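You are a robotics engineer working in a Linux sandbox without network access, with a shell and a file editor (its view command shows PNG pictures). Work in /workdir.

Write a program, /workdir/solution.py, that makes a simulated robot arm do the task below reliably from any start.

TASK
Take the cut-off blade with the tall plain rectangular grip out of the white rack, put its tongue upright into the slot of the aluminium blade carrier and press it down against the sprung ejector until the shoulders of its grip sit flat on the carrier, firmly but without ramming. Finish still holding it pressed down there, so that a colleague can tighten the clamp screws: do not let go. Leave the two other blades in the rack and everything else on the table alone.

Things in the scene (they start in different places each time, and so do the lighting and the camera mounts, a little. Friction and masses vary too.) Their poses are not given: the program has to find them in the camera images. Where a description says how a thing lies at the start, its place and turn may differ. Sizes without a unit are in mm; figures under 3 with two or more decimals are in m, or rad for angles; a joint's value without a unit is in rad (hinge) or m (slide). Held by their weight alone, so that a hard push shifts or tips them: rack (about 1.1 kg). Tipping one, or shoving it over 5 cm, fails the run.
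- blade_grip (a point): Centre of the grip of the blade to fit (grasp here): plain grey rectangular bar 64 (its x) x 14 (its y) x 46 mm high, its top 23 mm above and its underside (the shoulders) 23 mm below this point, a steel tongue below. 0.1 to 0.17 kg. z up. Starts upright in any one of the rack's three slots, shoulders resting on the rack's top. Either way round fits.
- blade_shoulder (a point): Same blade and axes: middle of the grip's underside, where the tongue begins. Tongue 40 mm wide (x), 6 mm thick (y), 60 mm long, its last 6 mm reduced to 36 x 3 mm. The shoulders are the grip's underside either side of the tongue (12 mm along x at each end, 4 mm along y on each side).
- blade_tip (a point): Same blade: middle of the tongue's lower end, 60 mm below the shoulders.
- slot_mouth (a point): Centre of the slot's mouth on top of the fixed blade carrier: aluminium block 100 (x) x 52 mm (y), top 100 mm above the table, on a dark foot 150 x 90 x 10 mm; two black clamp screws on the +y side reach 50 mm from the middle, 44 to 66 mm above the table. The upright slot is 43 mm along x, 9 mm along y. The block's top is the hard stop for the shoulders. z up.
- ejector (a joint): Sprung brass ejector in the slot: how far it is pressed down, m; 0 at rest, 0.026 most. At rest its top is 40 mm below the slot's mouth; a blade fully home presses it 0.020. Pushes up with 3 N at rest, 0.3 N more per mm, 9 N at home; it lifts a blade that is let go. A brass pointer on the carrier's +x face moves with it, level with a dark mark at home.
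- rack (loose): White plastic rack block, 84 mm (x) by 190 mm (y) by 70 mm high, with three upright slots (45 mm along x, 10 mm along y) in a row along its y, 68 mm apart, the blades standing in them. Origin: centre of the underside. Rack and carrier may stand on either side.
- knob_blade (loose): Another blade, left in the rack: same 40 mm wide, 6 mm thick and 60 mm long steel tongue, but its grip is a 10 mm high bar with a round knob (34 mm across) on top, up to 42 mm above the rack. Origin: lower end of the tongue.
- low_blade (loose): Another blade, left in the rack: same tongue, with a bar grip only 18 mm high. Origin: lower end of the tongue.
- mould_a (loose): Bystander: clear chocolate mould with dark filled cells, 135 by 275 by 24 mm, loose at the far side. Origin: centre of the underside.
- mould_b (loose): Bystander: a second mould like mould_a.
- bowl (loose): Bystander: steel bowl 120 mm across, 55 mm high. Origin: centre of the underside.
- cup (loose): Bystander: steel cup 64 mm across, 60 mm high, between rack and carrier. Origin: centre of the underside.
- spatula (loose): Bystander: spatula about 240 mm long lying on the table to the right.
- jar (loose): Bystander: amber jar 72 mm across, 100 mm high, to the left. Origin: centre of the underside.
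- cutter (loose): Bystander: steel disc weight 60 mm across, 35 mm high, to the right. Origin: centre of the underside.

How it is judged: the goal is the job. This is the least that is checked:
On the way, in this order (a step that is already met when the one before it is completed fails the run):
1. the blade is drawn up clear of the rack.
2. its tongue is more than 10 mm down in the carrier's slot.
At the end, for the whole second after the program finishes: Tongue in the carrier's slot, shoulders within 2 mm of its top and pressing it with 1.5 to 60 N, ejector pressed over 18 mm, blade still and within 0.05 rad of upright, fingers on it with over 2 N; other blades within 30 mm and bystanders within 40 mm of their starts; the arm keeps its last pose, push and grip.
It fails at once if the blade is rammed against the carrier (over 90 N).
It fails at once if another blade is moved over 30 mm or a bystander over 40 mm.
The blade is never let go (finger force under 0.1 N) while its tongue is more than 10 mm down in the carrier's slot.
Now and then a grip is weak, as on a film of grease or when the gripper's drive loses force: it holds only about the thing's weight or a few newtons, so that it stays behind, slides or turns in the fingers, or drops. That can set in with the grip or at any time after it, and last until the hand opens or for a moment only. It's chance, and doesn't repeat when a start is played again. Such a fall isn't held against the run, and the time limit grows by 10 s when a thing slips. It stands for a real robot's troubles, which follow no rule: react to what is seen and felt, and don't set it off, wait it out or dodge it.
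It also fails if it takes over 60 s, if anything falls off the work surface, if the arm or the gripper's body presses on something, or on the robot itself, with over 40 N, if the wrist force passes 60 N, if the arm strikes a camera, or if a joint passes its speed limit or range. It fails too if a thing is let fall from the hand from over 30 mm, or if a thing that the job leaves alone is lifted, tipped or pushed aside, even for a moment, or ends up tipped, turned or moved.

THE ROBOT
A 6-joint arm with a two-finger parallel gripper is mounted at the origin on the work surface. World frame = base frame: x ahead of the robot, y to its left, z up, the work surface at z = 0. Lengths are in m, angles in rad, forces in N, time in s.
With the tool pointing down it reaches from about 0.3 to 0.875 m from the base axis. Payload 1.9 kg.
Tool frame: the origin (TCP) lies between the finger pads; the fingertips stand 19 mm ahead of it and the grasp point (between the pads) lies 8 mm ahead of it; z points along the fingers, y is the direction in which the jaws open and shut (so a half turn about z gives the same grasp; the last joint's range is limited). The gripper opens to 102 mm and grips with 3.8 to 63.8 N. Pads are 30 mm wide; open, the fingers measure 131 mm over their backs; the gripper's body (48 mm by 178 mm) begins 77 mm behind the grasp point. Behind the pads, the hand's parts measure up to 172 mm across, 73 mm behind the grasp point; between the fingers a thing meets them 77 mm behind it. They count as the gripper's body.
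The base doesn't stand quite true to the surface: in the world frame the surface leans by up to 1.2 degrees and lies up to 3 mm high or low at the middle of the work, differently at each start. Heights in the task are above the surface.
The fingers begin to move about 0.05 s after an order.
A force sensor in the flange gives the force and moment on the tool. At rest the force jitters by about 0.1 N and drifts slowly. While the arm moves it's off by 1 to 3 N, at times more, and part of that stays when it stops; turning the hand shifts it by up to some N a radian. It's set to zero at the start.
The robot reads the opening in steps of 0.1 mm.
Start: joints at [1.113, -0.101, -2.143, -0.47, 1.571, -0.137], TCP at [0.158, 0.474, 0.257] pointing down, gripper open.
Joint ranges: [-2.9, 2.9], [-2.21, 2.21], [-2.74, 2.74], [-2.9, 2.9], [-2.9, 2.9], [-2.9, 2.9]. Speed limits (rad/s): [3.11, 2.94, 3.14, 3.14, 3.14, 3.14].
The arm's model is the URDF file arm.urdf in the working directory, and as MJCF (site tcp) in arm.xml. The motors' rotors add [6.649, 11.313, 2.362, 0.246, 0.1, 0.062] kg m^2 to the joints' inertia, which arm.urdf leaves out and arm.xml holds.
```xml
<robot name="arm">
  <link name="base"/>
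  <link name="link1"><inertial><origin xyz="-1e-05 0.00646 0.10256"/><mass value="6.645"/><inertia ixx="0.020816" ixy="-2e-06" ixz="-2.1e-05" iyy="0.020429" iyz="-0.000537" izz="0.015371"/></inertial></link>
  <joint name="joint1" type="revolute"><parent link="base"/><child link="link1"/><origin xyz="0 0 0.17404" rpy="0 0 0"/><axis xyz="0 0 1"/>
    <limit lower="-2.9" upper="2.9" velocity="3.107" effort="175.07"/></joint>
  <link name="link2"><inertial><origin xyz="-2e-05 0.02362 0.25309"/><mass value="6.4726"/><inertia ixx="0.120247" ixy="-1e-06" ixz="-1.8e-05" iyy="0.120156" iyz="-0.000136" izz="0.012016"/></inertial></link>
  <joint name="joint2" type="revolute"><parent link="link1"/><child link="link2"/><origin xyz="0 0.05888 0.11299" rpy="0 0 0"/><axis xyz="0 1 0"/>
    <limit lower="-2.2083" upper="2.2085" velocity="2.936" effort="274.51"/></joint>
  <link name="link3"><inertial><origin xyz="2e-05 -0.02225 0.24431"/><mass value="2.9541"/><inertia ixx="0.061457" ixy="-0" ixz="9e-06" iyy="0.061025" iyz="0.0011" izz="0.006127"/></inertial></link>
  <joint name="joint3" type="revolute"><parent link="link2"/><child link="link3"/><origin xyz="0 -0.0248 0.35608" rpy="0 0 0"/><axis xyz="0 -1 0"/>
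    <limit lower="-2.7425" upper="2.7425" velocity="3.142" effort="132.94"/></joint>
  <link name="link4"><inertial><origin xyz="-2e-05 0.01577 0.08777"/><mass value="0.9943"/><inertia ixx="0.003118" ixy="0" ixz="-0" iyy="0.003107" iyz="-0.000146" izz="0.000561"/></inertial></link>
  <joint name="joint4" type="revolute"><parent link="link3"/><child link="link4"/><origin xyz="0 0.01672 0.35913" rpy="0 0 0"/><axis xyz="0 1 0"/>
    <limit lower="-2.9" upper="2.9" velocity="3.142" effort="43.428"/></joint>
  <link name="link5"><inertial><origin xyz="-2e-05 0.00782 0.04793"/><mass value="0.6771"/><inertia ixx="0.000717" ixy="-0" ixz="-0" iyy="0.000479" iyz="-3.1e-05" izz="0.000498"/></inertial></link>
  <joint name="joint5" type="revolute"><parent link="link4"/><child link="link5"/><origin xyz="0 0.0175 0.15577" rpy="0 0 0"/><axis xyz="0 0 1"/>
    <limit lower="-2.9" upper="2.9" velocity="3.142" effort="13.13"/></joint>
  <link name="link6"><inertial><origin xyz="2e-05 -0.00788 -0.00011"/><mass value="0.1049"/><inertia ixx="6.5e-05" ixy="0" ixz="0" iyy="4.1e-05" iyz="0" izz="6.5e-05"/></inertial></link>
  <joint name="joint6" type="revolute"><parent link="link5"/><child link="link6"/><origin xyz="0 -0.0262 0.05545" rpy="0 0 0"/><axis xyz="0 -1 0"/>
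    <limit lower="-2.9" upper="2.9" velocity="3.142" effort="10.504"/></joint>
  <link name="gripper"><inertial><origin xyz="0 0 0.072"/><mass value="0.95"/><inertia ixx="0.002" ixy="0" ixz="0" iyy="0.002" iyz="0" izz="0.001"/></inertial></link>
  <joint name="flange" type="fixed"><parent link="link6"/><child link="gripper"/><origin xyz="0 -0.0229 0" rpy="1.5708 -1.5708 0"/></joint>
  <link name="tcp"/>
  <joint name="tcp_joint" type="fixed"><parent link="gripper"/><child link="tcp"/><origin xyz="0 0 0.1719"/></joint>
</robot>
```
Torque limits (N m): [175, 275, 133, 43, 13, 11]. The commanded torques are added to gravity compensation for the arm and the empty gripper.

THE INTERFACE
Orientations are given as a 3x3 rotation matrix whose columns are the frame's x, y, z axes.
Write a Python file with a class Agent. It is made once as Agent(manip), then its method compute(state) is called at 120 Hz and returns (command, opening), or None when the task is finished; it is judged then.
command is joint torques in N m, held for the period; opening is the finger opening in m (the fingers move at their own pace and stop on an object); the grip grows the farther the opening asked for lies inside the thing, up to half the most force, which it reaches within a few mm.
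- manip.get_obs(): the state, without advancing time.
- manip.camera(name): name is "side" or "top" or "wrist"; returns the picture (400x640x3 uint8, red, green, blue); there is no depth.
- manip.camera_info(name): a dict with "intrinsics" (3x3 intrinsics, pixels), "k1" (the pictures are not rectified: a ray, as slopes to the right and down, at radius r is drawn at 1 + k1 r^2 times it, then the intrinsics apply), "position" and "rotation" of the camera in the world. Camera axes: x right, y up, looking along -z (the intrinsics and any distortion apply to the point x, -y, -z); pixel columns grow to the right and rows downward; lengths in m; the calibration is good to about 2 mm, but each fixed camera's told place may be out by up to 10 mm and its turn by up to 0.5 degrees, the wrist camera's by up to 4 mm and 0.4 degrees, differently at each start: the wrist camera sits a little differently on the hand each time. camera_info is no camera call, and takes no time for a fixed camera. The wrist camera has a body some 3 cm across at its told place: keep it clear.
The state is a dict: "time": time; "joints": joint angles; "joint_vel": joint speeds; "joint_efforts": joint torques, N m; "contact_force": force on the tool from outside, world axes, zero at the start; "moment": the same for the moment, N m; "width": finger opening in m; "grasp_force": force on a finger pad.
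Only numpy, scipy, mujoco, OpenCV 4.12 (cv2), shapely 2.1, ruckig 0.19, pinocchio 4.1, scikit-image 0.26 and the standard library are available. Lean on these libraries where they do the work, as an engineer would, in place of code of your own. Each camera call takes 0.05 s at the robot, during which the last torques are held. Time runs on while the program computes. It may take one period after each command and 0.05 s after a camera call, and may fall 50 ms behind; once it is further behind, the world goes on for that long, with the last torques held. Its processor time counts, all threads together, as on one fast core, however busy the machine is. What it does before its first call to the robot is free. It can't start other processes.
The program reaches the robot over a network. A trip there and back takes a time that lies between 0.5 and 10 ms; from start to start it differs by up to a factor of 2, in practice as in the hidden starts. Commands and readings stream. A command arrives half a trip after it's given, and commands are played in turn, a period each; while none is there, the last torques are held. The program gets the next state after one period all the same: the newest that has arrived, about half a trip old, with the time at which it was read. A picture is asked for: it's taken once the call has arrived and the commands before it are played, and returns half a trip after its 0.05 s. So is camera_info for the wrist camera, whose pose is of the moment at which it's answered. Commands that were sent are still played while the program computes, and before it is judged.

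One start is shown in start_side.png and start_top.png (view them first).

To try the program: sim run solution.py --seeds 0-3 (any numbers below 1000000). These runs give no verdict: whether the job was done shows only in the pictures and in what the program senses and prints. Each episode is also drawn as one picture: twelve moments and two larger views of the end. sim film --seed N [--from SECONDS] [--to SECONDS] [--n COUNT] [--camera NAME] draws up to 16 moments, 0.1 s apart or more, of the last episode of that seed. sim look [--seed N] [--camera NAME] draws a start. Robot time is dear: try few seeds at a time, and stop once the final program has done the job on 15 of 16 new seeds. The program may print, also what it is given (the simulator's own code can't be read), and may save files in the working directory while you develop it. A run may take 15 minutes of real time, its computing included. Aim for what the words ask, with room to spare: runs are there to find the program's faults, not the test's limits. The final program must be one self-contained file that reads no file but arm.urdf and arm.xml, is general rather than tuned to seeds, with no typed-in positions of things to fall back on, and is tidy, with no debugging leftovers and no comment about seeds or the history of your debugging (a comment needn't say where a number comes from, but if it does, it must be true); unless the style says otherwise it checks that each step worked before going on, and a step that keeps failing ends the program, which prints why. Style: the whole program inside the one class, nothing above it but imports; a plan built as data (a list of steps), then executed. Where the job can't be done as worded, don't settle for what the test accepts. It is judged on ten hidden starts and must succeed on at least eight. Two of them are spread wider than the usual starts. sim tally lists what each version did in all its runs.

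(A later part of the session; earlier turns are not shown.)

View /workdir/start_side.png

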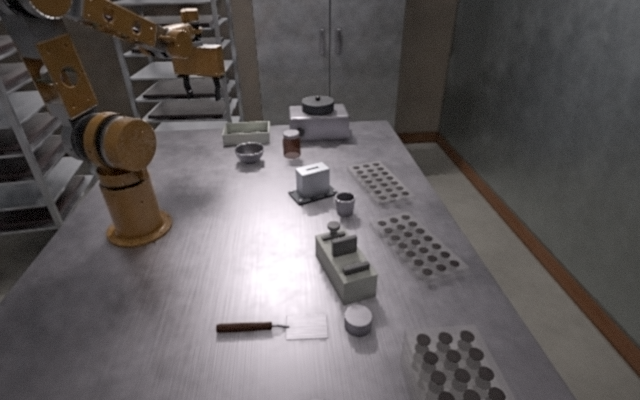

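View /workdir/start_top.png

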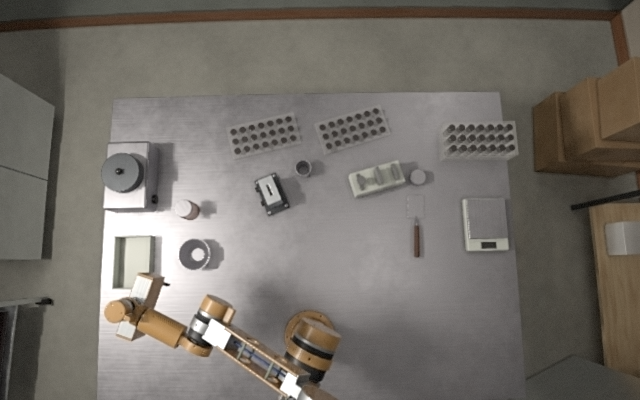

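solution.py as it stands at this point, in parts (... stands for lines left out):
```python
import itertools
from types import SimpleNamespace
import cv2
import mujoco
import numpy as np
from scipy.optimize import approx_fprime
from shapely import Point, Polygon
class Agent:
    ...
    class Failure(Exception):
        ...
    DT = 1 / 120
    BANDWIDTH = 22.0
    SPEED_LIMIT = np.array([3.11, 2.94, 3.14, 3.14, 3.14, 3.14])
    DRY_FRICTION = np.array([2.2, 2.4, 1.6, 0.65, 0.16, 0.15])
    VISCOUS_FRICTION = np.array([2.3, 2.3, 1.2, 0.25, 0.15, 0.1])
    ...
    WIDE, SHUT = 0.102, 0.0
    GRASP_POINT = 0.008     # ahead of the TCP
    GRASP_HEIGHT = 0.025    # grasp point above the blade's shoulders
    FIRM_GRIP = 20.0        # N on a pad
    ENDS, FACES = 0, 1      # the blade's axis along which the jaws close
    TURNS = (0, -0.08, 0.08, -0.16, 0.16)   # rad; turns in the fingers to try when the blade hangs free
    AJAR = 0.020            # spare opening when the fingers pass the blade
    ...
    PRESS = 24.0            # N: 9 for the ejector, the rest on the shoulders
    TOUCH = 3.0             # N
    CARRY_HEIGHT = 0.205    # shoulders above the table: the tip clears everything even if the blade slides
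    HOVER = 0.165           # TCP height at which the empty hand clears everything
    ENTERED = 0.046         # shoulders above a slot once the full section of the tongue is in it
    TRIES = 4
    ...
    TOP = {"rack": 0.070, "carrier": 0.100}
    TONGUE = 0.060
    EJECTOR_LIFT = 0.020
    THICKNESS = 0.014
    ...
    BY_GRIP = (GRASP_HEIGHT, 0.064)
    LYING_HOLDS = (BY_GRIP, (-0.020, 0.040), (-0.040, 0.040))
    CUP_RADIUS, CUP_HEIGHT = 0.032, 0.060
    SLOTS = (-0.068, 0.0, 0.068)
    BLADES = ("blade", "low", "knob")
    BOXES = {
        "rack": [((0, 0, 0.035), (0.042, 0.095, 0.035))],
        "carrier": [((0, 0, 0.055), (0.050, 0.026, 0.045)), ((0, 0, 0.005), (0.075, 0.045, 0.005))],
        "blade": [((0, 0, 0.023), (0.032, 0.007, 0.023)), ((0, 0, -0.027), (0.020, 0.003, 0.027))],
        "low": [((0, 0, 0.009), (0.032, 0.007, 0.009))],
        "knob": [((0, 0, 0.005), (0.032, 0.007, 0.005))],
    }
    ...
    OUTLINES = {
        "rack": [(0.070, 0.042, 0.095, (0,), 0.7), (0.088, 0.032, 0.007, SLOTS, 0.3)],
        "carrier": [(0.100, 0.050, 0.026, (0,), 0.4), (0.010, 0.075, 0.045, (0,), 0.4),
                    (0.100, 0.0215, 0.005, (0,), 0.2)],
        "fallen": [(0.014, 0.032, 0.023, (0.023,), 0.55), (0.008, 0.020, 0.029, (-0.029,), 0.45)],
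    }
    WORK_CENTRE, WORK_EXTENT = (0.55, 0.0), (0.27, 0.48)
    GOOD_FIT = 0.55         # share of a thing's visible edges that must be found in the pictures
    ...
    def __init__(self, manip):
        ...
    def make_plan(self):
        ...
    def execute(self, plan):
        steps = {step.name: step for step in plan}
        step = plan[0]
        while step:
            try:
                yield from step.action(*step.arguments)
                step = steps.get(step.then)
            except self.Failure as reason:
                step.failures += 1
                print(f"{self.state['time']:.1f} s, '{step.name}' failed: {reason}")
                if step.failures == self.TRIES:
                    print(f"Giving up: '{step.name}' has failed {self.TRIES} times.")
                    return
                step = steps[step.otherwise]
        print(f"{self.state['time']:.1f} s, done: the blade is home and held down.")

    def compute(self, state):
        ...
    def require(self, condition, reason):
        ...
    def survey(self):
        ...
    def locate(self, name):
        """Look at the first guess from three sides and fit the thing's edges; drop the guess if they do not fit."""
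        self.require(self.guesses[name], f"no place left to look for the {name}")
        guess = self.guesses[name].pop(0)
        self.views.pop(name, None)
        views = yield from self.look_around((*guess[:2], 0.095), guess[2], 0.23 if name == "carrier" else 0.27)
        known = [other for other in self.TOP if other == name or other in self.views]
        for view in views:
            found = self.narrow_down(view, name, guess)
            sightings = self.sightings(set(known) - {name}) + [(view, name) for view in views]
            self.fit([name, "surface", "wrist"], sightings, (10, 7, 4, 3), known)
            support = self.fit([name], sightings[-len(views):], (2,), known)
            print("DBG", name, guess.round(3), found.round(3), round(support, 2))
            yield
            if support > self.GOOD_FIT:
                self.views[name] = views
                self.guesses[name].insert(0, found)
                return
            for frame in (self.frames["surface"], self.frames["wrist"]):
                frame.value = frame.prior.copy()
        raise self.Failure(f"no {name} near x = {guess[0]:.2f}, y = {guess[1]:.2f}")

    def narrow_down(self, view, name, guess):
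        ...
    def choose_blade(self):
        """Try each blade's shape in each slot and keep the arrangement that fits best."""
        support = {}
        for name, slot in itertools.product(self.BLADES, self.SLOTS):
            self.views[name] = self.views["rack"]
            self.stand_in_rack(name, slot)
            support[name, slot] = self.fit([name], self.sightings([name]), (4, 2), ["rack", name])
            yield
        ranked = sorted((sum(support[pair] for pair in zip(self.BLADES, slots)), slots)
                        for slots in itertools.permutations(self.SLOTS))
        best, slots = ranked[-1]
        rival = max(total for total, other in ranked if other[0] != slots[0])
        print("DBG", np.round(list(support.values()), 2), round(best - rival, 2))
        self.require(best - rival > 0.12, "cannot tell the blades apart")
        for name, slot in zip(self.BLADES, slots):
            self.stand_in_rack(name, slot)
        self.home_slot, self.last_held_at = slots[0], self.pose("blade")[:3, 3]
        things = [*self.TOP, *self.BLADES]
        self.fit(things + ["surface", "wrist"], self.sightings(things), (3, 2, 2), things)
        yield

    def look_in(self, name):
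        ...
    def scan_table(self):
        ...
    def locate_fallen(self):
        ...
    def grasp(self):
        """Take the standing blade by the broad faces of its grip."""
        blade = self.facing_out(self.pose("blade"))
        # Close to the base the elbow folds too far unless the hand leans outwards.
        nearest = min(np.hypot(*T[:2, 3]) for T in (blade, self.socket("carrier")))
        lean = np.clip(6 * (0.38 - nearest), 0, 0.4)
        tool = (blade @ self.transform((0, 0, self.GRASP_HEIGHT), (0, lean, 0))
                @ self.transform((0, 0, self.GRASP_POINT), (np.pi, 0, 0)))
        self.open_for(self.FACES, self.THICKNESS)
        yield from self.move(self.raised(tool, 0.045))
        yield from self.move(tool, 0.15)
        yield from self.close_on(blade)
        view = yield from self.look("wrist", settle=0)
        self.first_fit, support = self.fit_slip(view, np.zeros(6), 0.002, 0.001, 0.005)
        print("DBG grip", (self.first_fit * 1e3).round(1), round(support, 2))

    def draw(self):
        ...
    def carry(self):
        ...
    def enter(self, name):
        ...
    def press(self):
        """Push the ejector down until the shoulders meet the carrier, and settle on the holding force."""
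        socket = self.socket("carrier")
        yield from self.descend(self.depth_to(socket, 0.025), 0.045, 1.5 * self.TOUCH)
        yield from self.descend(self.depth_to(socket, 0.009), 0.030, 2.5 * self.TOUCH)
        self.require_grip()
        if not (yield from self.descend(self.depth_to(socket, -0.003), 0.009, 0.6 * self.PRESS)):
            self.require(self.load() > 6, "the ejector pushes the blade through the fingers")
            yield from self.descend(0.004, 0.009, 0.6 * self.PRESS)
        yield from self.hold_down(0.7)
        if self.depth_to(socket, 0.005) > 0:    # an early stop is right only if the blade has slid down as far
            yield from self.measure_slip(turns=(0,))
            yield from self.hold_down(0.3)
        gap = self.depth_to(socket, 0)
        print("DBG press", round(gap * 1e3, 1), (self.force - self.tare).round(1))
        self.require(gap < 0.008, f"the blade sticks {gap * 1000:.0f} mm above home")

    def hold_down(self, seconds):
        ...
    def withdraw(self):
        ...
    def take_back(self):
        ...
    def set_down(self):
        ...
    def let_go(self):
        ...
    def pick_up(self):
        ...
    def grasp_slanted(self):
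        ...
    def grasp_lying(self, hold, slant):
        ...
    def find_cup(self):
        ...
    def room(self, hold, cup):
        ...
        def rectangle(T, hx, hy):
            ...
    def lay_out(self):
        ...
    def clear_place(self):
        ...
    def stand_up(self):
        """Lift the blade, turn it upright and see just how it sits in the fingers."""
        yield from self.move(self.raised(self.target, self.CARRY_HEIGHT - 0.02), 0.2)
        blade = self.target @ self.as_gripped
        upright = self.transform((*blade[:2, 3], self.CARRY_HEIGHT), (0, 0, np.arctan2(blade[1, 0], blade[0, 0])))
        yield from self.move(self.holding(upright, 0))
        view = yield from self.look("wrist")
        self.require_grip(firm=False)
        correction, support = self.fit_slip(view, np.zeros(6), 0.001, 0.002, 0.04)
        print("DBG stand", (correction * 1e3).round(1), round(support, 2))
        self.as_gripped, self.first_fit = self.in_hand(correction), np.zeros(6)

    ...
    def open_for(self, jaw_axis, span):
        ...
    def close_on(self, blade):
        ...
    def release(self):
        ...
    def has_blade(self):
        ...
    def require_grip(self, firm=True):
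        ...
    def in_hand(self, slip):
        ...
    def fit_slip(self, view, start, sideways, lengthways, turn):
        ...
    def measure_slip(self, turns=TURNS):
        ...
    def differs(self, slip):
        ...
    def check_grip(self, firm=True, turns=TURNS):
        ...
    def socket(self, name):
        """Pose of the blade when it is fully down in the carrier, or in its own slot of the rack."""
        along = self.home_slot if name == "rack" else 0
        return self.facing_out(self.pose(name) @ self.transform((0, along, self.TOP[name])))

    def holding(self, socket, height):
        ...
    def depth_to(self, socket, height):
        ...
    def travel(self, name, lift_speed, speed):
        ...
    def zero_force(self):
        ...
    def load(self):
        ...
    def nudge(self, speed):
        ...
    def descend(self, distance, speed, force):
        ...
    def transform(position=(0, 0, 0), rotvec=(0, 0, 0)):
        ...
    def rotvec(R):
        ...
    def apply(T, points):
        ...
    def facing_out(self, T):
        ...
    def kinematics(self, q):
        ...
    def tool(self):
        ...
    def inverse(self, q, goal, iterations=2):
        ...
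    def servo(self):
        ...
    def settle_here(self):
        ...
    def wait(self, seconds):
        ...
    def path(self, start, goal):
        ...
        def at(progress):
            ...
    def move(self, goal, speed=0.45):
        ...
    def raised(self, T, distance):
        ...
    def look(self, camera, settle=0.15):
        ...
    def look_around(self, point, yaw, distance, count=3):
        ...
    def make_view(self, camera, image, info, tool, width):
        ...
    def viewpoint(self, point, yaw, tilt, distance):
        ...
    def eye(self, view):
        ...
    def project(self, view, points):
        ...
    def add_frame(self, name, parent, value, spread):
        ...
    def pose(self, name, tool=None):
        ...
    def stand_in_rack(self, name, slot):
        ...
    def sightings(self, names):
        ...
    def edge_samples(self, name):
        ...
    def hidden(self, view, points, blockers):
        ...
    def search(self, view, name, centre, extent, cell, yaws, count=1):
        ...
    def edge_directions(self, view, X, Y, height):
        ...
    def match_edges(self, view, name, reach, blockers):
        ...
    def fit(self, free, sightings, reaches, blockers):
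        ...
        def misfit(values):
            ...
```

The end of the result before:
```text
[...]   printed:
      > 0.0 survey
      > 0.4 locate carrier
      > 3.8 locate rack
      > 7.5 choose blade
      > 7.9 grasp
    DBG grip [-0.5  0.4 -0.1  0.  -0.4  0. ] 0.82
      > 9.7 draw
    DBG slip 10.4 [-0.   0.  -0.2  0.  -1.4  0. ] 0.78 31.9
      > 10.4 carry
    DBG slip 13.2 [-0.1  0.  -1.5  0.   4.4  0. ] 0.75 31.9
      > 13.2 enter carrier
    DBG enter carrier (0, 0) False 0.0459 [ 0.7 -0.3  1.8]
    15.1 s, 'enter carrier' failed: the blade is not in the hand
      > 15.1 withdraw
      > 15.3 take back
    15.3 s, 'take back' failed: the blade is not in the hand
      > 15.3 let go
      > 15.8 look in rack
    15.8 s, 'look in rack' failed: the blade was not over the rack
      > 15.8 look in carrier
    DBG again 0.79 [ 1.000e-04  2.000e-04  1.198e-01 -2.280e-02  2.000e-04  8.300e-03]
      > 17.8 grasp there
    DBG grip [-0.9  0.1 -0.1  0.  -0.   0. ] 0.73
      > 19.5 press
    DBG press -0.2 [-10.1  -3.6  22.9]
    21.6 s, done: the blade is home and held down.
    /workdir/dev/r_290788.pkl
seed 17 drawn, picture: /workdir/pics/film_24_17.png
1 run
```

```bash
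cd /workdir; (sed 's/lean = np.clip(6 \* (0.38 - nearest), 0, 0.4)/lean = 0.35/; s/        along = self.home_slot if name == "rack" else 0/        along = self.home_slot if name == "rack" else 0.0026/' solution.py; echo "FAULT=(None,0,0,0)"; cat dev/wrap.py) > dev/v_lean.py; sim run dev/v_lean.py --seeds 19; python - <<'E'
import sys,numpy as np; sys.path.insert(0,'/workdir')
from solution import Agent
q0=np.array([1.113, -0.101, -2.143, -0.47, 1.571, -0.137])
class M:
    def get_obs(s): return dict(joints=q0,time=0)
A=Agent(M())
for r in (.3,.32,.34,.36,.37,.38,.4):
    lean=np.clip(6*(.38-r),0,.4); q=np.array([0,0,-2.3,-.7,1.57,0]);o=[]
    for z in (.23,.16,.125,.095):
        q=A.inverse(q,A.transform((r,0,z),(0,lean,0))@A.transform((0,0,.008),(np.pi,0,0)),30); o.append(round(q[2],2))
    print(r,lean.round(2),o)
E
```

View /workdir/pics/film_23_16.png

```text
seed 19: ran (27.45 s, 0.71 s of it while the program computed)
  peaks (forces smoothed over 0.04 s; joint_speed as a share of its limit): {'wrist_N': 19.83, 'joint_speed': 0.68}
  printed:
    DBG carrier [ 0.409 -0.153  0.087] [ 0.397 -0.167  0.052] 0.82
    DBG rack [ 0.535  0.342 -0.262] [ 0.531  0.338 -0.297] 0.86
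    DBG [0.48 0.78 0.36 0.72 0.58 0.46 0.54 0.37 0.65] 0.43
    DBG grip [ 0.1  0.  -0.1  0.  -0.2  0. ] 0.66
    DBG first [-0.1  0.   0.1  0.   2.6  0. ] 0.66
    DBG slip 11.3 [-0.1  0.   0.1  0.   2.6  0. ] 0.73 31.9
    DBG slip 14.1 [ 0.   0.   0.3  0.  -0.7  0. ] 0.74 31.9
    DBG enter carrier (0, 0) True 0.0533 [-0.3  0.7  3.6]
    DBG slip 16.2 [ 0.   0.   0.3  0.  -1.   0. ] 0.73 31.9
    DBG enter carrier (1, 0) True 0.0533 [-0.6 -0.5  3.2]
    DBG slip 18.2 [-0.   0.   0.3  0.  -0.9  0. ] 0.74 31.9
    DBG enter carrier (-1, 0) True 0.0533 [-0.7  0.8  4.6]
    DBG slip 20.1 [-0.   0.   0.4  0.  -0.8  0. ] 0.75 31.9
    DBG enter carrier (0, 1) True 0.0593 [-0.6 -0.6  4.9]
    DBG slip 21.7 [-0.   0.   0.5  0.  -0.9  0. ] 0.73 31.9
    DBG enter carrier (0, -1) False 0.0459 [-0.5  0.8  1.1]
    DBG press -0.4 [-2.6  3.  21.8]
    26.1 s, done: the blade is home and held down.
    /workdir/dev/r_279831.pkl
seed 19 drawn, picture: /workdir/pics/film_25_19.png
1 run
0.3 0.4 [np.float64(-2.27), np.float64(-2.43), np.float64(-2.49), np.float64(-2.54)]
0.32 0.36 [np.float64(-2.27), np.float64(-2.42), np.float64(-2.48), np.float64(-2.52)]
0.34 0.24 [np.float64(-2.33), np.float64(-2.48), np.float64(-2.54), np.float64(-2.58)]
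0.36 0.12 [np.float64(-2.4), np.float64(-2.54), np.float64(-2.59), np.float64(-2.63)]
0.37 0.06 [np.float64(-2.43), np.float64(-2.57), np.float64(-2.62), np.float64(-2.65)]
0.38 0.0 [np.float64(-2.47), np.float64(-2.6), np.float64(-2.64), np.float64(-2.67)]
0.4 0.0 [np.float64(-2.42), np.float64(-2.55), np.float64(-2.59), np.float64(-2.61)]
```

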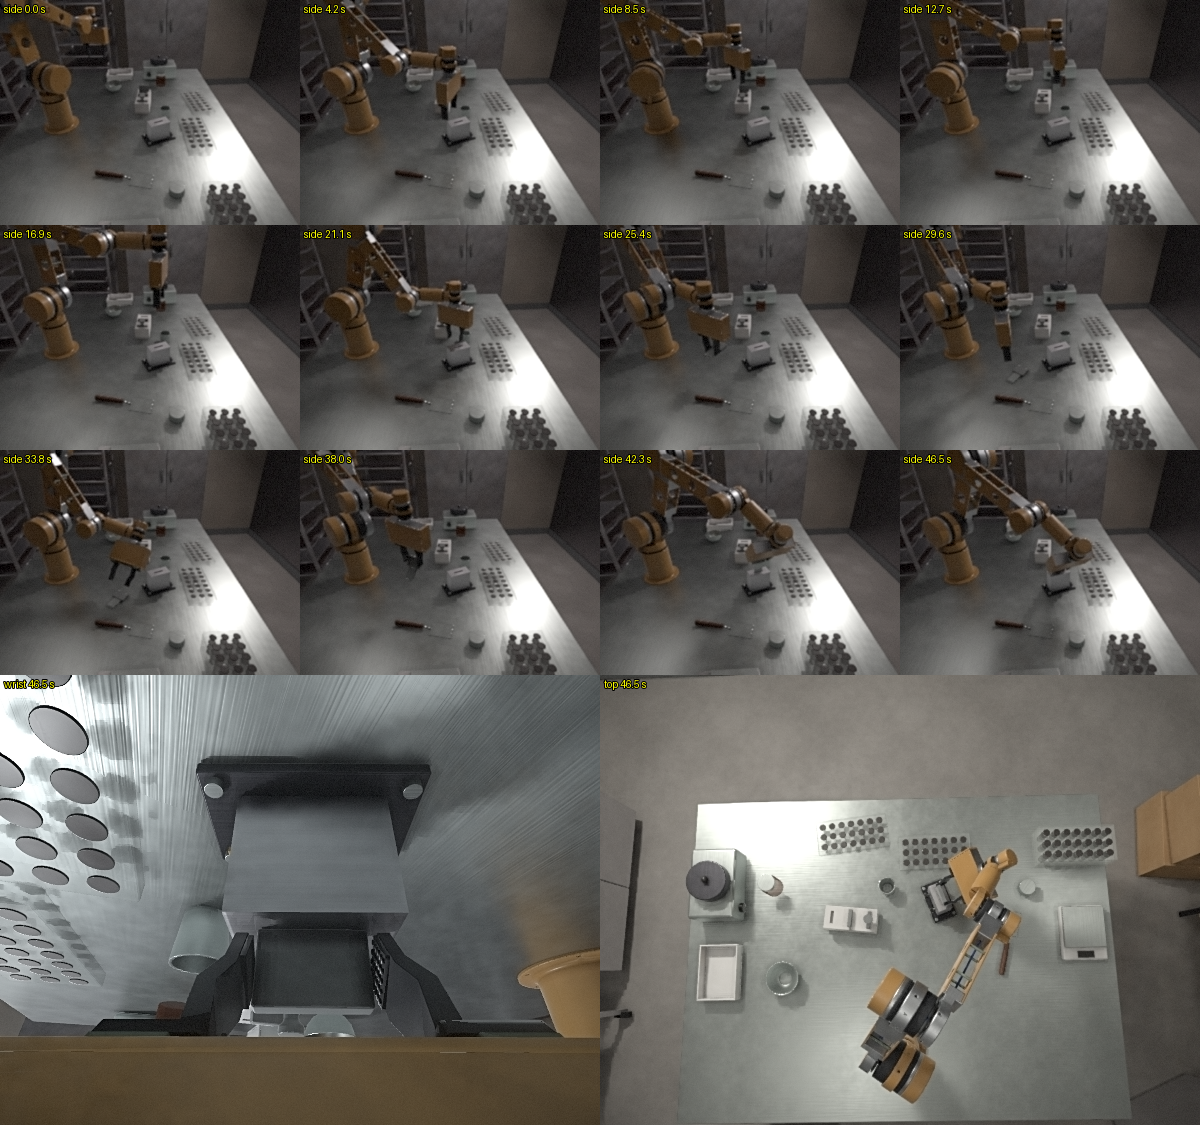

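```bash
cd /workdir; cp solution.py dev/sol_dbg.py; python - <<'E'
import re
s=open('solution.py').read()
s=''.join(l for l in s.splitlines(True) if 'print("DBG' not in l)
def rep(a,b):
    global s
    assert s.count(a)==1,(s.count(a),a)
    s=s.replace(a,b)
rep('''        if not (yield from self.descend(self.depth_to(socket, -0.003), 0.009, 0.6 * self.PRESS)):
            self.require(self.load() > 6, "the ejector pushes the blade through the fingers")
            yield from self.descend(0.004, 0.009, 0.6 * self.PRESS)
''','''        stopped = yield from self.descend(self.depth_to(socket, -0.0055), 0.009, 0.6 * self.PRESS)
        self.require(stopped, "the ejector pushes the blade through the fingers")
''')
rep('''        self.require(gap < 0.008, f"the blade sticks {gap * 1000:.0f} mm above home")
''','''        self.require(-0.005 < gap < 0.008, f"the stop is {gap * 1000:+.0f} mm from where the shoulders should meet it")
        print(f"{self.state['time']:.1f} s: blade home, held down with {self.load():.0f} N, "
              f"{gap * 1000:+.1f} mm from the height foreseen.")
''')
rep('''        print(f"{self.state['time']:.1f} s, done: the blade is home and held down.")
''','')
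rep('self.first_fit, support = self.fit_slip','self.first_fit, _ = self.fit_slip')
rep('correction, support = self.fit_slip','correction, _ = self.fit_slip')
open('solution.py','w').write(s)
E
sed -n 1,520p solution.py; awk 'length>124' solution.py
```

```text
import itertools
from types import SimpleNamespace

import cv2
import mujoco
import numpy as np
from scipy.optimize import approx_fprime
from shapely import Point, Polygon


class Agent:
    """Moves the tall blade from the rack into the carrier and holds it pressed home.

    The top camera says roughly where rack and carrier stand. Their edges are then fitted in several wrist
    pictures, together with the lean of the table and the camera's seat on the hand. The blade goes in under
    force control. If it slips in the fingers it is set back in the rack and gripped anew; if it falls flat on
    the table it is taken by its two ends and stood up.

    Steps are generators that yield once per control period and raise Failure when their check is not met.
    Poses are 4x4 matrices; lengths are in m.
    """

    class Failure(Exception):
        """A step did not do what it should."""

    # Arm
    DT = 1 / 120
    BANDWIDTH = 22.0
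    SPEED_LIMIT = np.array([3.11, 2.94, 3.14, 3.14, 3.14, 3.14])
    DRY_FRICTION = np.array([2.2, 2.4, 1.6, 0.65, 0.16, 0.15])
    VISCOUS_FRICTION = np.array([2.3, 2.3, 1.2, 0.25, 0.15, 0.1])

    # Hand
    WIDE, SHUT = 0.102, 0.0
    GRASP_POINT = 0.008     # ahead of the TCP
    GRASP_HEIGHT = 0.025    # grasp point above the blade's shoulders
    FIRM_GRIP = 20.0        # N on a pad
    ENDS, FACES = 0, 1      # the blade's axis along which the jaws close
    TURNS = (0, -0.08, 0.08, -0.16, 0.16)   # rad; turns in the fingers to try when the blade hangs free
    AJAR = 0.020            # spare opening when the fingers pass the blade

    # Job
    PRESS = 24.0            # N: 9 for the ejector, the rest on the shoulders
    TOUCH = 3.0             # N
    CARRY_HEIGHT = 0.205    # shoulders above the table: the tip clears everything even if the blade slides
    HOVER = 0.165           # TCP height at which the empty hand clears everything
    ENTERED = 0.046         # shoulders above a slot once the full section of the tongue is in it
    TRIES = 4

    # Things, as boxes (centre, half sizes) in their own frames. A blade's origin is the middle of its shoulders.
    TOP = {"rack": 0.070, "carrier": 0.100}
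    TONGUE = 0.060
    EJECTOR_LIFT = 0.020
    THICKNESS = 0.014
    # Holds on the lying blade: distance from the shoulders towards the grip's top, and the width there.
    BY_GRIP = (GRASP_HEIGHT, 0.064)
    LYING_HOLDS = (BY_GRIP, (-0.020, 0.040), (-0.040, 0.040))
    CUP_RADIUS, CUP_HEIGHT = 0.032, 0.060
    SLOTS = (-0.068, 0.0, 0.068)
    BLADES = ("blade", "low", "knob")
    BOXES = {
        "rack": [((0, 0, 0.035), (0.042, 0.095, 0.035))],
        "carrier": [((0, 0, 0.055), (0.050, 0.026, 0.045)), ((0, 0, 0.005), (0.075, 0.045, 0.005))],
        "blade": [((0, 0, 0.023), (0.032, 0.007, 0.023)), ((0, 0, -0.027), (0.020, 0.003, 0.027))],
        "low": [((0, 0, 0.009), (0.032, 0.007, 0.009))],
        "knob": [((0, 0, 0.005), (0.032, 0.007, 0.005))],
    }
    # Level rectangles for the rough search: height, half sizes, centres along y, weight.
    OUTLINES = {
        "rack": [(0.070, 0.042, 0.095, (0,), 0.7), (0.088, 0.032, 0.007, SLOTS, 0.3)],
        "carrier": [(0.100, 0.050, 0.026, (0,), 0.4), (0.010, 0.075, 0.045, (0,), 0.4),
                    (0.100, 0.0215, 0.005, (0,), 0.2)],
        "fallen": [(0.014, 0.032, 0.023, (0.023,), 0.55), (0.008, 0.020, 0.029, (-0.029,), 0.45)],
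    }
    WORK_CENTRE, WORK_EXTENT = (0.55, 0.0), (0.27, 0.48)
    GOOD_FIT = 0.55         # share of a thing's visible edges that must be found in the pictures

    # ------------------------------------------------------------------ plan

    def __init__(self, manip):
        cv2.setNumThreads(1)
        self.manip = manip
        self.model = mujoco.MjModel.from_xml_path("arm.xml")
        self.model.opt.gravity[:] = 0
        self.data = mujoco.MjData(self.model)

        self.edges = {name: self.edge_samples(name) for name in self.BOXES}
        self.frames = {}
        self.add_frame("surface", None, (*self.WORK_CENTRE, 0, 0, 0, 0), (0, 0, 0.003, 0.012, 0.012, 0))
        self.add_frame("wrist", None, np.zeros(6), [0.003] * 3 + [0.005] * 3)
        self.add_frame("top", None, np.zeros(6), np.zeros(6))
        self.guesses, self.views = {}, {}
        self.mount = self.overview = self.home_slot = self.tare = None
        self.jaw_axis, self.span, self.slip = self.FACES, self.THICKNESS, np.zeros(6)
        self.tried_holds = []
        self.as_gripped = self.first_fit = self.last_held_at = None

        self.state = manip.get_obs()
        self.q, self.qd, self.integral = np.array(self.state["joints"]), np.zeros(6), np.zeros(6)
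        self.target, self.stiffness = self.tool(), np.zeros((6, 6))
        self.opening = self.WIDE
        self.force = np.zeros(3)
        self.job = self.execute(self.make_plan())

    def make_plan(self):
        """Each step names the step that follows it and the one to go to if it fails."""
        rows = [
            # name              action              arguments     then               otherwise
            ("survey",          self.survey,        (),           "locate carrier",  "survey"),
            ("locate carrier",  self.locate,        ("carrier",), "locate rack",     "locate carrier"),
            ("locate rack",     self.locate,        ("rack",),    "choose blade",    "locate rack"),
            ("choose blade",    self.choose_blade,  (),           "grasp",           "locate rack"),
            ("grasp",           self.grasp,         (),           "draw",            "let go"),
            ("draw",            self.draw,          (),           "carry",           "set down"),
            ("carry",           self.carry,         (),           "enter carrier",   "take back"),
            ("enter carrier",   self.enter,         ("carrier",), "press",           "withdraw"),
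            ("press",           self.press,         (),           None,              "withdraw"),
            # After a slip
            ("withdraw",        self.withdraw,      (),           "take back",       "withdraw"),
            ("take back",       self.take_back,     (),           "enter rack",      "let go"),
            ("enter rack",      self.enter,         ("rack",),    "set down",        "take back"),
            ("set down",        self.set_down,      (),           "let go",          "take back"),
            ("let go",          self.let_go,        (),           "look in rack",    "take back"),
            ("look in rack",    self.look_in,       ("rack",),    "grasp",           "look in carrier"),
            # After a fall
            ("look in carrier", self.look_in,       ("carrier",), "grasp there",     "scan table"),
            ("grasp there",     self.grasp,         (),           "press",           "withdraw"),
            ("scan table",      self.scan_table,    (),           "locate fallen",   "scan table"),
            ("locate fallen",   self.locate_fallen, (),           "pick up",         "locate fallen"),
            ("pick up",         self.pick_up,       (),           "lay out",         "locate fallen"),
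            ("lay out",         self.lay_out,       (),           "locate laid",     "let go"),
            ("locate laid",     self.locate_fallen, (),           "grasp slanted",   "scan table"),
            ("grasp slanted",   self.grasp_slanted, (),           "stand up",        "locate laid"),
            ("stand up",        self.stand_up,      (),           "carry",           "let go"),
        ]
        return [SimpleNamespace(**dict(zip(("name", "action", "arguments", "then", "otherwise"), row)), failures=0)
                for row in rows]

    def execute(self, plan):
        steps = {step.name: step for step in plan}
        step = plan[0]
        while step:
            try:
                yield from step.action(*step.arguments)
                step = steps.get(step.then)
            except self.Failure as reason:
                step.failures += 1
                print(f"{self.state['time']:.1f} s, '{step.name}' failed: {reason}")
                if step.failures == self.TRIES:
                    print(f"Giving up: '{step.name}' has failed {self.TRIES} times.")
                    return
                step = steps[step.otherwise]

    def compute(self, state):
        self.state = state
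        self.force += 0.3 * (state["contact_force"] - self.force)
        if self.has_blade():
            self.last_held_at = self.target[:3, 3]
        try:
            next(self.job)
        except StopIteration:
            return None
        return self.servo(), self.opening

    def require(self, condition, reason):
        if not condition:
            raise self.Failure(reason)

    # ------------------------------------------------------------------ steps: finding things

    def survey(self):
        """List the likeliest places of carrier and rack in the top picture."""
        yield from self.look("wrist", settle=0)
        self.overview = yield from self.look("top", settle=0)
        for name in self.TOP:
            self.guesses[name] = self.search(self.overview, name, self.WORK_CENTRE, self.WORK_EXTENT, 0.003,
                                             np.radians(np.arange(-90, 90, 5)), count=self.TRIES)
            yield

    def locate(self, name):
        """Look at the first guess from three sides and fit the thing's edges; drop the guess if they do not fit."""
        self.require(self.guesses[name], f"no place left to look for the {name}")
        guess = self.guesses[name].pop(0)
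        self.views.pop(name, None)
        views = yield from self.look_around((*guess[:2], 0.095), guess[2], 0.23 if name == "carrier" else 0.27)
        known = [other for other in self.TOP if other == name or other in self.views]
        for view in views:
            found = self.narrow_down(view, name, guess)
            sightings = self.sightings(set(known) - {name}) + [(view, name) for view in views]
            self.fit([name, "surface", "wrist"], sightings, (10, 7, 4, 3), known)
            support = self.fit([name], sightings[-len(views):], (2,), known)
            yield
            if support > self.GOOD_FIT:
                self.views[name] = views
                self.guesses[name].insert(0, found)
                return
            for frame in (self.frames["surface"], self.frames["wrist"]):
                frame.value = frame.prior.copy()
        raise self.Failure(f"no {name} near x = {guess[0]:.2f}, y = {guess[1]:.2f}")

    def narrow_down(self, view, name, guess):
        """Improve a guess on a fine grid in a wrist picture, and stand the thing's frame there."""
        found = self.search(view, name, guess[:2], (0.08, 0.08), 0.002, guess[2] + np.radians(np.arange(-10, 11, 2)))[0]
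        self.add_frame(name, "surface", (*(found[:2] - self.WORK_CENTRE), 0, 0, 0, found[2]), (0.02, 0.02, 0, 0, 0, 0.2))
        return found

    def choose_blade(self):
        """Try each blade's shape in each slot and keep the arrangement that fits best."""
        support = {}
        for name, slot in itertools.product(self.BLADES, self.SLOTS):
            self.views[name] = self.views["rack"]
            self.stand_in_rack(name, slot)
            support[name, slot] = self.fit([name], self.sightings([name]), (4, 2), ["rack", name])
            yield
        ranked = sorted((sum(support[pair] for pair in zip(self.BLADES, slots)), slots)
                        for slots in itertools.permutations(self.SLOTS))
        best, slots = ranked[-1]
        rival = max(total for total, other in ranked if other[0] != slots[0])
        self.require(best - rival > 0.12, "cannot tell the blades apart")
        for name, slot in zip(self.BLADES, slots):
            self.stand_in_rack(name, slot)
        self.home_slot, self.last_held_at = slots[0], self.pose("blade")[:3, 3]
        things = [*self.TOP, *self.BLADES]
        self.fit(things + ["surface", "wrist"], self.sightings(things), (3, 2, 2), things)
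        yield

    def look_in(self, name):
        """See whether the blade, last held over the rack's or the carrier's slot, now stands in it."""
        slot = self.socket(name)
        self.require(np.linalg.norm((self.last_held_at - slot[:3, 3])[:2]) < 0.04, f"the blade was not over the {name}")
        views = yield from self.look_around(slot[:3, 3], np.arctan2(slot[1, 0], slot[0, 0]), 0.29, count=2)
        if name == "rack":
            self.stand_in_rack("blade", self.home_slot)
        else:
            self.add_frame("blade", name, (0, 0, self.TOP[name] + self.EJECTOR_LIFT, 0, 0, 0),
                           (0.002, 0.0015, 0.001, 0.03, 0.03, 0.03))
        things = [name, *self.BLADES]
        self.fit([name], [(view, name) for view in views], (8, 4, 2), things)
        support = self.fit(["blade"], [(view, "blade") for view in views], (5, 3, 2), things)
        self.require(support > 0.45, f"the blade is not in the {name}")

    def scan_table(self):
        """From high above where the blade was lost, list the likeliest places where it lies."""
        x, y, _ = self.last_held_at
        yield from self.move(self.viewpoint((x, y, 0), np.arctan2(y, x), 0, 0.5))
        view = yield from self.look("wrist")
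        self.guesses["fallen"] = self.search(view, "fallen", (x, y), (0.22, 0.25), 0.0025,
                                             np.radians(np.arange(0, 360, 6)), count=self.TRIES)
        yield

    def locate_fallen(self):
        self.require(self.guesses["fallen"], "no place left to look for the blade")
        guess = self.guesses["fallen"].pop(0)
        views = yield from self.look_around((*guess[:2], 0.01), np.arctan2(guess[1], guess[0]), 0.30, count=2)
        sightings, things = [(view, "blade") for view in views], [*self.TOP, "blade"]
        for view in views:
            found = self.narrow_down(view, "fallen", guess)
            self.add_frame("blade", "fallen", (0, 0, 0.007, 0.04 - np.pi / 2, 0, 0), (0, 0, 0.001, 0.05, 0, 0))
            support = self.fit(["fallen", "blade"], sightings, (5, 3, 2, 2), things)
            yield
            if support > 0.45:
                self.guesses["fallen"].insert(0, found)
                self.views["fallen"] = views
                return
        raise self.Failure(f"no blade lying flat near x = {guess[0]:.2f}, y = {guess[1]:.2f}")

    # ------------------------------------------------------------------ steps: from rack to carrier

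    def grasp(self):
        """Take the standing blade by the broad faces of its grip."""
        blade = self.facing_out(self.pose("blade"))
        # Close to the base the elbow folds too far unless the hand leans outwards.
        nearest = min(np.hypot(*T[:2, 3]) for T in (blade, self.socket("carrier")))
        lean = np.clip(6 * (0.38 - nearest), 0, 0.4)
        tool = (blade @ self.transform((0, 0, self.GRASP_HEIGHT), (0, lean, 0))
                @ self.transform((0, 0, self.GRASP_POINT), (np.pi, 0, 0)))
        self.open_for(self.FACES, self.THICKNESS)
        yield from self.move(self.raised(tool, 0.045))
        yield from self.move(tool, 0.15)
        yield from self.close_on(blade)
        view = yield from self.look("wrist", settle=0)
        self.first_fit, _ = self.fit_slip(view, np.zeros(6), 0.002, 0.001, 0.005)

    def draw(self):
        """Lift the blade part of the way, so that the slot still catches it if it does not follow."""
        yield from self.move(self.raised(self.target, 0.024), 0.1)
        yield from self.check_grip(turns=(0,))

    def carry(self):
        yield from self.travel("carrier", 0.2, 0.35)
        yield from self.check_grip()

    def enter(self, name):
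        """Bring the tongue into a slot, trying a little to each side if it lands on the rim."""
        clear = self.TONGUE + 0.009
        for shift in ((0, 0), (1, 0), (-1, 0), (0, 1), (0, -1), (1, 1), (-1, 1), (1, -1), (-1, -1), (2, 0), (-2, 0)):
            socket = self.socket(name) @ self.transform((0.002 * shift[0], 0.002 * shift[1], 0))
            yield from self.move(self.holding(socket, clear), 0.2)
            yield from self.zero_force()
            landed = yield from self.descend(self.depth_to(socket, self.ENTERED), 0.018, self.TOUCH)
            if landed:
                yield from self.move(self.holding(socket, clear), 0.1)
            # A weak grip gives way on the rim without a felt landing; only the camera shows that.
            if landed or name == "rack":
                yield from self.check_grip(firm=False)
            self.require_grip(firm=name == "carrier")
            if not landed:
                return
        raise self.Failure(f"the tongue does not find the {name}'s slot")

    def press(self):
        """Push the ejector down until the shoulders meet the carrier, and settle on the holding force."""
        socket = self.socket("carrier")
        yield from self.descend(self.depth_to(socket, 0.025), 0.045, 1.5 * self.TOUCH)
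        yield from self.descend(self.depth_to(socket, 0.009), 0.030, 2.5 * self.TOUCH)
        self.require_grip()
        stopped = yield from self.descend(self.depth_to(socket, -0.0055), 0.009, 0.6 * self.PRESS)
        self.require(stopped, "the ejector pushes the blade through the fingers")
        yield from self.hold_down(0.7)
        if self.depth_to(socket, 0.005) > 0:    # an early stop is right only if the blade has slid down as far
            yield from self.measure_slip(turns=(0,))
            yield from self.hold_down(0.3)
        gap = self.depth_to(socket, 0)
        self.require(-0.005 < gap < 0.008, f"the stop is {gap * 1000:+.0f} mm from where the shoulders should meet it")
        print(f"{self.state['time']:.1f} s: blade home, held down with {self.load():.0f} N, "
              f"{gap * 1000:+.1f} mm from the height foreseen.")

    def hold_down(self, seconds):
        """Steer the push to PRESS without moving. That is more than the ejector gives, so it proves the hard stop."""
        up, start = self.pose("surface")[:3, 2], self.tool()[:3, 3]
        for _ in range(round(seconds / self.DT)):
            self.settle_here()
            self.integral -= self.kinematics(self.q)[1][:3].T @ up * 4 * (self.PRESS - self.load()) * self.DT
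            self.require((start - self.target[:3, 3]) @ up < 0.003, "the blade does not come to a stop")
            yield
        self.require_grip()
        self.require(abs(self.load() - self.PRESS) < 5, "the pressing force does not hold")

    # ------------------------------------------------------------------ steps: after a slip

    def withdraw(self):
        """Draw the blade out of the carrier in short stages, never so far that the fingers slide off it."""
        socket = self.socket("carrier")
        if self.has_blade() and self.slip[2] < -0.015 and self.depth_to(socket, self.TONGUE) < 0:
            yield from self.descend(-self.slip[2], 0.02, 3 * self.TOUCH)
        yield from self.measure_slip(turns=(0,))
        while self.has_blade() and self.depth_to(socket, self.TONGUE + 0.003) < 0:
            self.require(self.slip[2] > -0.020, "the blade stays behind in the carrier")
            yield from self.move(self.raised(self.target, 0.026 + min(self.slip[2], 0)), 0.04)
            yield from self.measure_slip(turns=(0,))

    def take_back(self):
        self.require_grip(firm=False)
        yield from self.travel("rack", 0.08, 0.25)
        yield from self.measure_slip()
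        self.require_grip(firm=False)

    def set_down(self):
        """Lower the blade in the rack's slot until its shoulders rest."""
        socket = self.socket("rack")
        yield from self.zero_force()
        for height, speed in ((0.008, 0.04), (-0.009, 0.012)):
            if not self.has_blade() or (yield from self.descend(self.depth_to(socket, height), speed, 2 * self.TOUCH)):
                break

    def let_go(self):
        self.require(not self.has_blade() or self.depth_to(self.socket("rack"), 0.015) < 0,
                     "the blade is not down in the rack")
        yield from self.release()

    # ------------------------------------------------------------------ steps: after a fall

    def pick_up(self):
        """Take the lying blade from straight above, by the hold that leaves most room round the hand."""
        cup = self.find_cup()
        yield
        room = {hold: self.room(hold, cup) for hold in self.LYING_HOLDS}
        holds = [hold for hold in self.LYING_HOLDS if room[hold] > 0]
        self.require(holds, "there is no room for the hand where the blade lies")
        hold = min(holds, key=lambda hold: (self.tried_holds.count(hold), -min(room[hold], 0.02)))
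        self.tried_holds.append(hold)
        yield from self.grasp_lying(hold, 0.0)

    def grasp_slanted(self):
        """Lean the hand halfway over the grip, so that it leans as far the other way once the blade is upright."""
        yield from self.grasp_lying(self.BY_GRIP, np.pi / 4)

    def grasp_lying(self, hold, slant):
        along, span = hold
        tool = (self.pose("fallen") @ self.transform((0, along, 0), (-slant, 0, 0))
                @ self.transform(rotvec=(0, 0, -np.pi / 2)) @ self.transform((0, 0, self.GRASP_POINT), (np.pi, 0, 0)))
        pad_corner = 0.011 * np.cos(slant) + 0.015 * np.sin(slant)
        self.open_for(self.ENDS, span)
        yield from self.move(self.raised(tool if slant else self.facing_out(tool), pad_corner + 0.125))
        yield from self.zero_force()
        try:
            blocked = yield from self.descend(0.121, 0.05, 1.5 * self.TOUCH)
            self.require(not blocked, "something is in the hand's way")
            yield from self.descend(0.007, 0.006, self.TOUCH)
            yield from self.move(self.raised(self.target, 0.001))
            yield from self.close_on(self.facing_out(self.pose("blade")))
        except self.Failure:
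            yield from self.release()
            raise

    def find_cup(self):
        """The cup's outline if its rim shows near the fallen blade, else None."""
        cell, margin = 0.002, 20
        X, Y = np.meshgrid(*[c + cell * np.arange(-90, 91) for c in self.pose("fallen")[:2, 3]])
        height = self.pose("fallen")[2, 3] + self.CUP_HEIGHT
        cosine, sine = np.mean([self.edge_directions(view, X, Y, height) for view in self.views["fallen"]], 0)
        v, u = cell * np.mgrid[-margin:margin + 1, -margin:margin + 1]
        rim, angle = np.abs(np.hypot(u, v) - self.CUP_RADIUS) < cell, 2 * np.arctan2(v, u)
        score = (cv2.filter2D(cosine, -1, rim * np.cos(angle)) + cv2.filter2D(sine, -1, rim * np.sin(angle))) / rim.sum()
        grip = self.apply(self.pose("fallen"), np.array([0, self.GRASP_HEIGHT, 0]))
        score[np.hypot(X - grip[0], Y - grip[1]) < 0.042] = 0
        best = score.argmax()
        return Point(X.flat[best], Y.flat[best]).buffer(self.CUP_RADIUS) if score.flat[best] > 0.44 else None

    def room(self, hold, cup):
        """Least level distance between the upright hand at a hold and the things that reach up to its parts."""
        def rectangle(T, hx, hy):
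            return Polygon(self.apply(T, np.array([(hx, hy, 0), (hx, -hy, 0), (-hx, -hy, 0), (-hx, hy, 0)]))[:, :2])

        along, span = hold
        at, jaw = self.pose("fallen") @ self.transform((0, along, 0)), (span + self.AJAR) / 2
        tips, fingers, body = rectangle(at, jaw + 0.015, 0.015), rectangle(at, jaw + 0.032, 0.016), rectangle(at, 0.089, 0.024)
        carrier, rack = self.pose("carrier"), self.pose("rack")
        pairs = [(tips, rectangle(carrier, 0.075, 0.045)), (fingers, rectangle(carrier, 0.050, 0.050)),
                 (body, rectangle(carrier, 0.050, 0.026)), (fingers, rectangle(rack, 0.042, 0.095)),
                 (body, rectangle(rack, 0.032, 0.085)), (fingers, cup)]
        return min(part.distance(thing) for part, thing in pairs if thing)

    def lay_out(self):
        """Lay the blade in a clear place, its tongue across the arm's reach, where the hand can lean over it."""
        start = self.pose("fallen")
        lying_in_hand = np.linalg.inv(self.target) @ start
        x, y = self.clear_place()
        yaw = np.arctan2(y, x) + (0 if start[:2, 0] @ start[:2, 3] > 0 else np.pi)
        goal = self.pose("surface") @ self.transform((*np.subtract((x, y), self.WORK_CENTRE), 0), (0, 0, yaw))
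        tool = goal @ np.linalg.inv(lying_in_hand)
        yield from self.move(self.raised(self.target, 0.14), 0.2)
        yield from self.move(self.raised(tool, 0.14), 0.35)
        yield from self.move(self.raised(tool, 0.015), 0.2)
        self.require_grip(firm=False)
        yield from self.zero_force()
        yield from self.descend(0.018, 0.02, self.TOUCH)
        yield from self.release()
        self.guesses["fallen"] = [np.array([x, y, yaw])]

    def clear_place(self):
        """A place near the base, away from rack and carrier, with few edges round it in the top picture."""
        X, Y = np.meshgrid(np.arange(0.2, 0.8, 0.004), np.arange(-0.5, 0.5, 0.004))
        clutter = cv2.GaussianBlur(np.hypot(*self.edge_directions(self.overview, X, Y, 0.03)) ** 2, (0, 0), 15)
        for name in self.TOP:
            x, y, _ = self.pose(name)[:3, 3]
            clutter += np.exp(-((X - x) ** 2 + (Y - y) ** 2) / 0.15 ** 2)
        clutter[(np.abs(np.hypot(X, Y) - 0.45) > 0.05) | (np.abs(Y) > 0.7 * X)] = np.inf
        return X.flat[clutter.argmin()], Y.flat[clutter.argmin()]

    def stand_up(self):
        """Lift the blade, turn it upright and see just how it sits in the fingers."""
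        yield from self.move(self.raised(self.target, self.CARRY_HEIGHT - 0.02), 0.2)
        blade = self.target @ self.as_gripped
        upright = self.transform((*blade[:2, 3], self.CARRY_HEIGHT), (0, 0, np.arctan2(blade[1, 0], blade[0, 0])))
        yield from self.move(self.holding(upright, 0))
        view = yield from self.look("wrist")
        self.require_grip(firm=False)
        correction, _ = self.fit_slip(view, np.zeros(6), 0.001, 0.002, 0.04)
        self.as_gripped, self.first_fit = self.in_hand(correction), np.zeros(6)

    # ------------------------------------------------------------------ the blade in the hand

    def open_for(self, jaw_axis, span):
        self.jaw_axis, self.span, self.opening = jaw_axis, span, span + self.AJAR

    def close_on(self, blade):
        yield from self.zero_force()
        self.as_gripped, self.slip = np.linalg.inv(self.target) @ blade, np.zeros(6)
        self.opening = self.SHUT
        yield from self.wait(0.35)
        self.require_grip()

    def release(self):
        self.opening = self.span + self.AJAR
        yield from self.wait(0.25)
        yield from self.move(self.raised(self.target, max(self.HOVER - self.target[2, 3], 0)), 0.25)
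        self.opening = self.WIDE

    def has_blade(self):
        return self.opening == self.SHUT and abs(self.state["width"] - self.span) < 0.003

    def require_grip(self, firm=True):
        self.require(self.has_blade(), "the blade is not in the hand")
        self.require(not firm or self.state["grasp_force"] > self.FIRM_GRIP, "the grip is weak")

    def in_hand(self, slip):
        """The blade's pose in the tool frame after a slip: a shift and a turn about the grasp point, in its own axes."""
        pivot = self.transform((0, 0, self.GRASP_HEIGHT))
        return self.as_gripped @ pivot @ self.transform(slip[:3], slip[3:]) @ np.linalg.inv(pivot)

    def fit_slip(self, view, start, sideways, lengthways, turn):
        """Fit the held blade in a wrist picture; it can shift and turn only in the plane of the pads."""
        spread = np.zeros(6)
        spread[[self.jaw_axis, 1 - self.jaw_axis, 2, 3 + self.jaw_axis]] = 0.0005, sideways, lengthways, turn
        pivot = self.as_gripped @ self.transform((0, 0, self.GRASP_HEIGHT))
        self.add_frame("pivot", "tool", (*pivot[:3, 3], *self.rotvec(pivot[:3, :3])), np.zeros(6))
        self.add_frame("slip", "pivot", start, spread)
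        self.add_frame("blade", "slip", (0, 0, -self.GRASP_HEIGHT, 0, 0, 0), np.zeros(6))
        blockers = ["blade"] if self.jaw_axis == self.FACES else ["blade", "carrier"]
        support = self.fit(["slip"], [(view, "blade")], (3, 2, 2), blockers)
        return self.frames["slip"].value, support

    def measure_slip(self, turns=TURNS):
        """See how the blade has moved in the fingers since they closed. Small changes count as noise."""
        view = yield from self.look("wrist", settle=0.12)
        if not self.has_blade():
            return self.slip
        best, support = self.fit_slip(view, self.first_fit + self.slip, 0.0005, 0.004, 0.012)
        if support < 0.72 or self.differs(best - self.first_fit):
        tips, fingers, body = rectangle(at, jaw + 0.015, 0.015), rectangle(at, jaw + 0.032, 0.016), rectangle(at, 0.089, 0.024)
```

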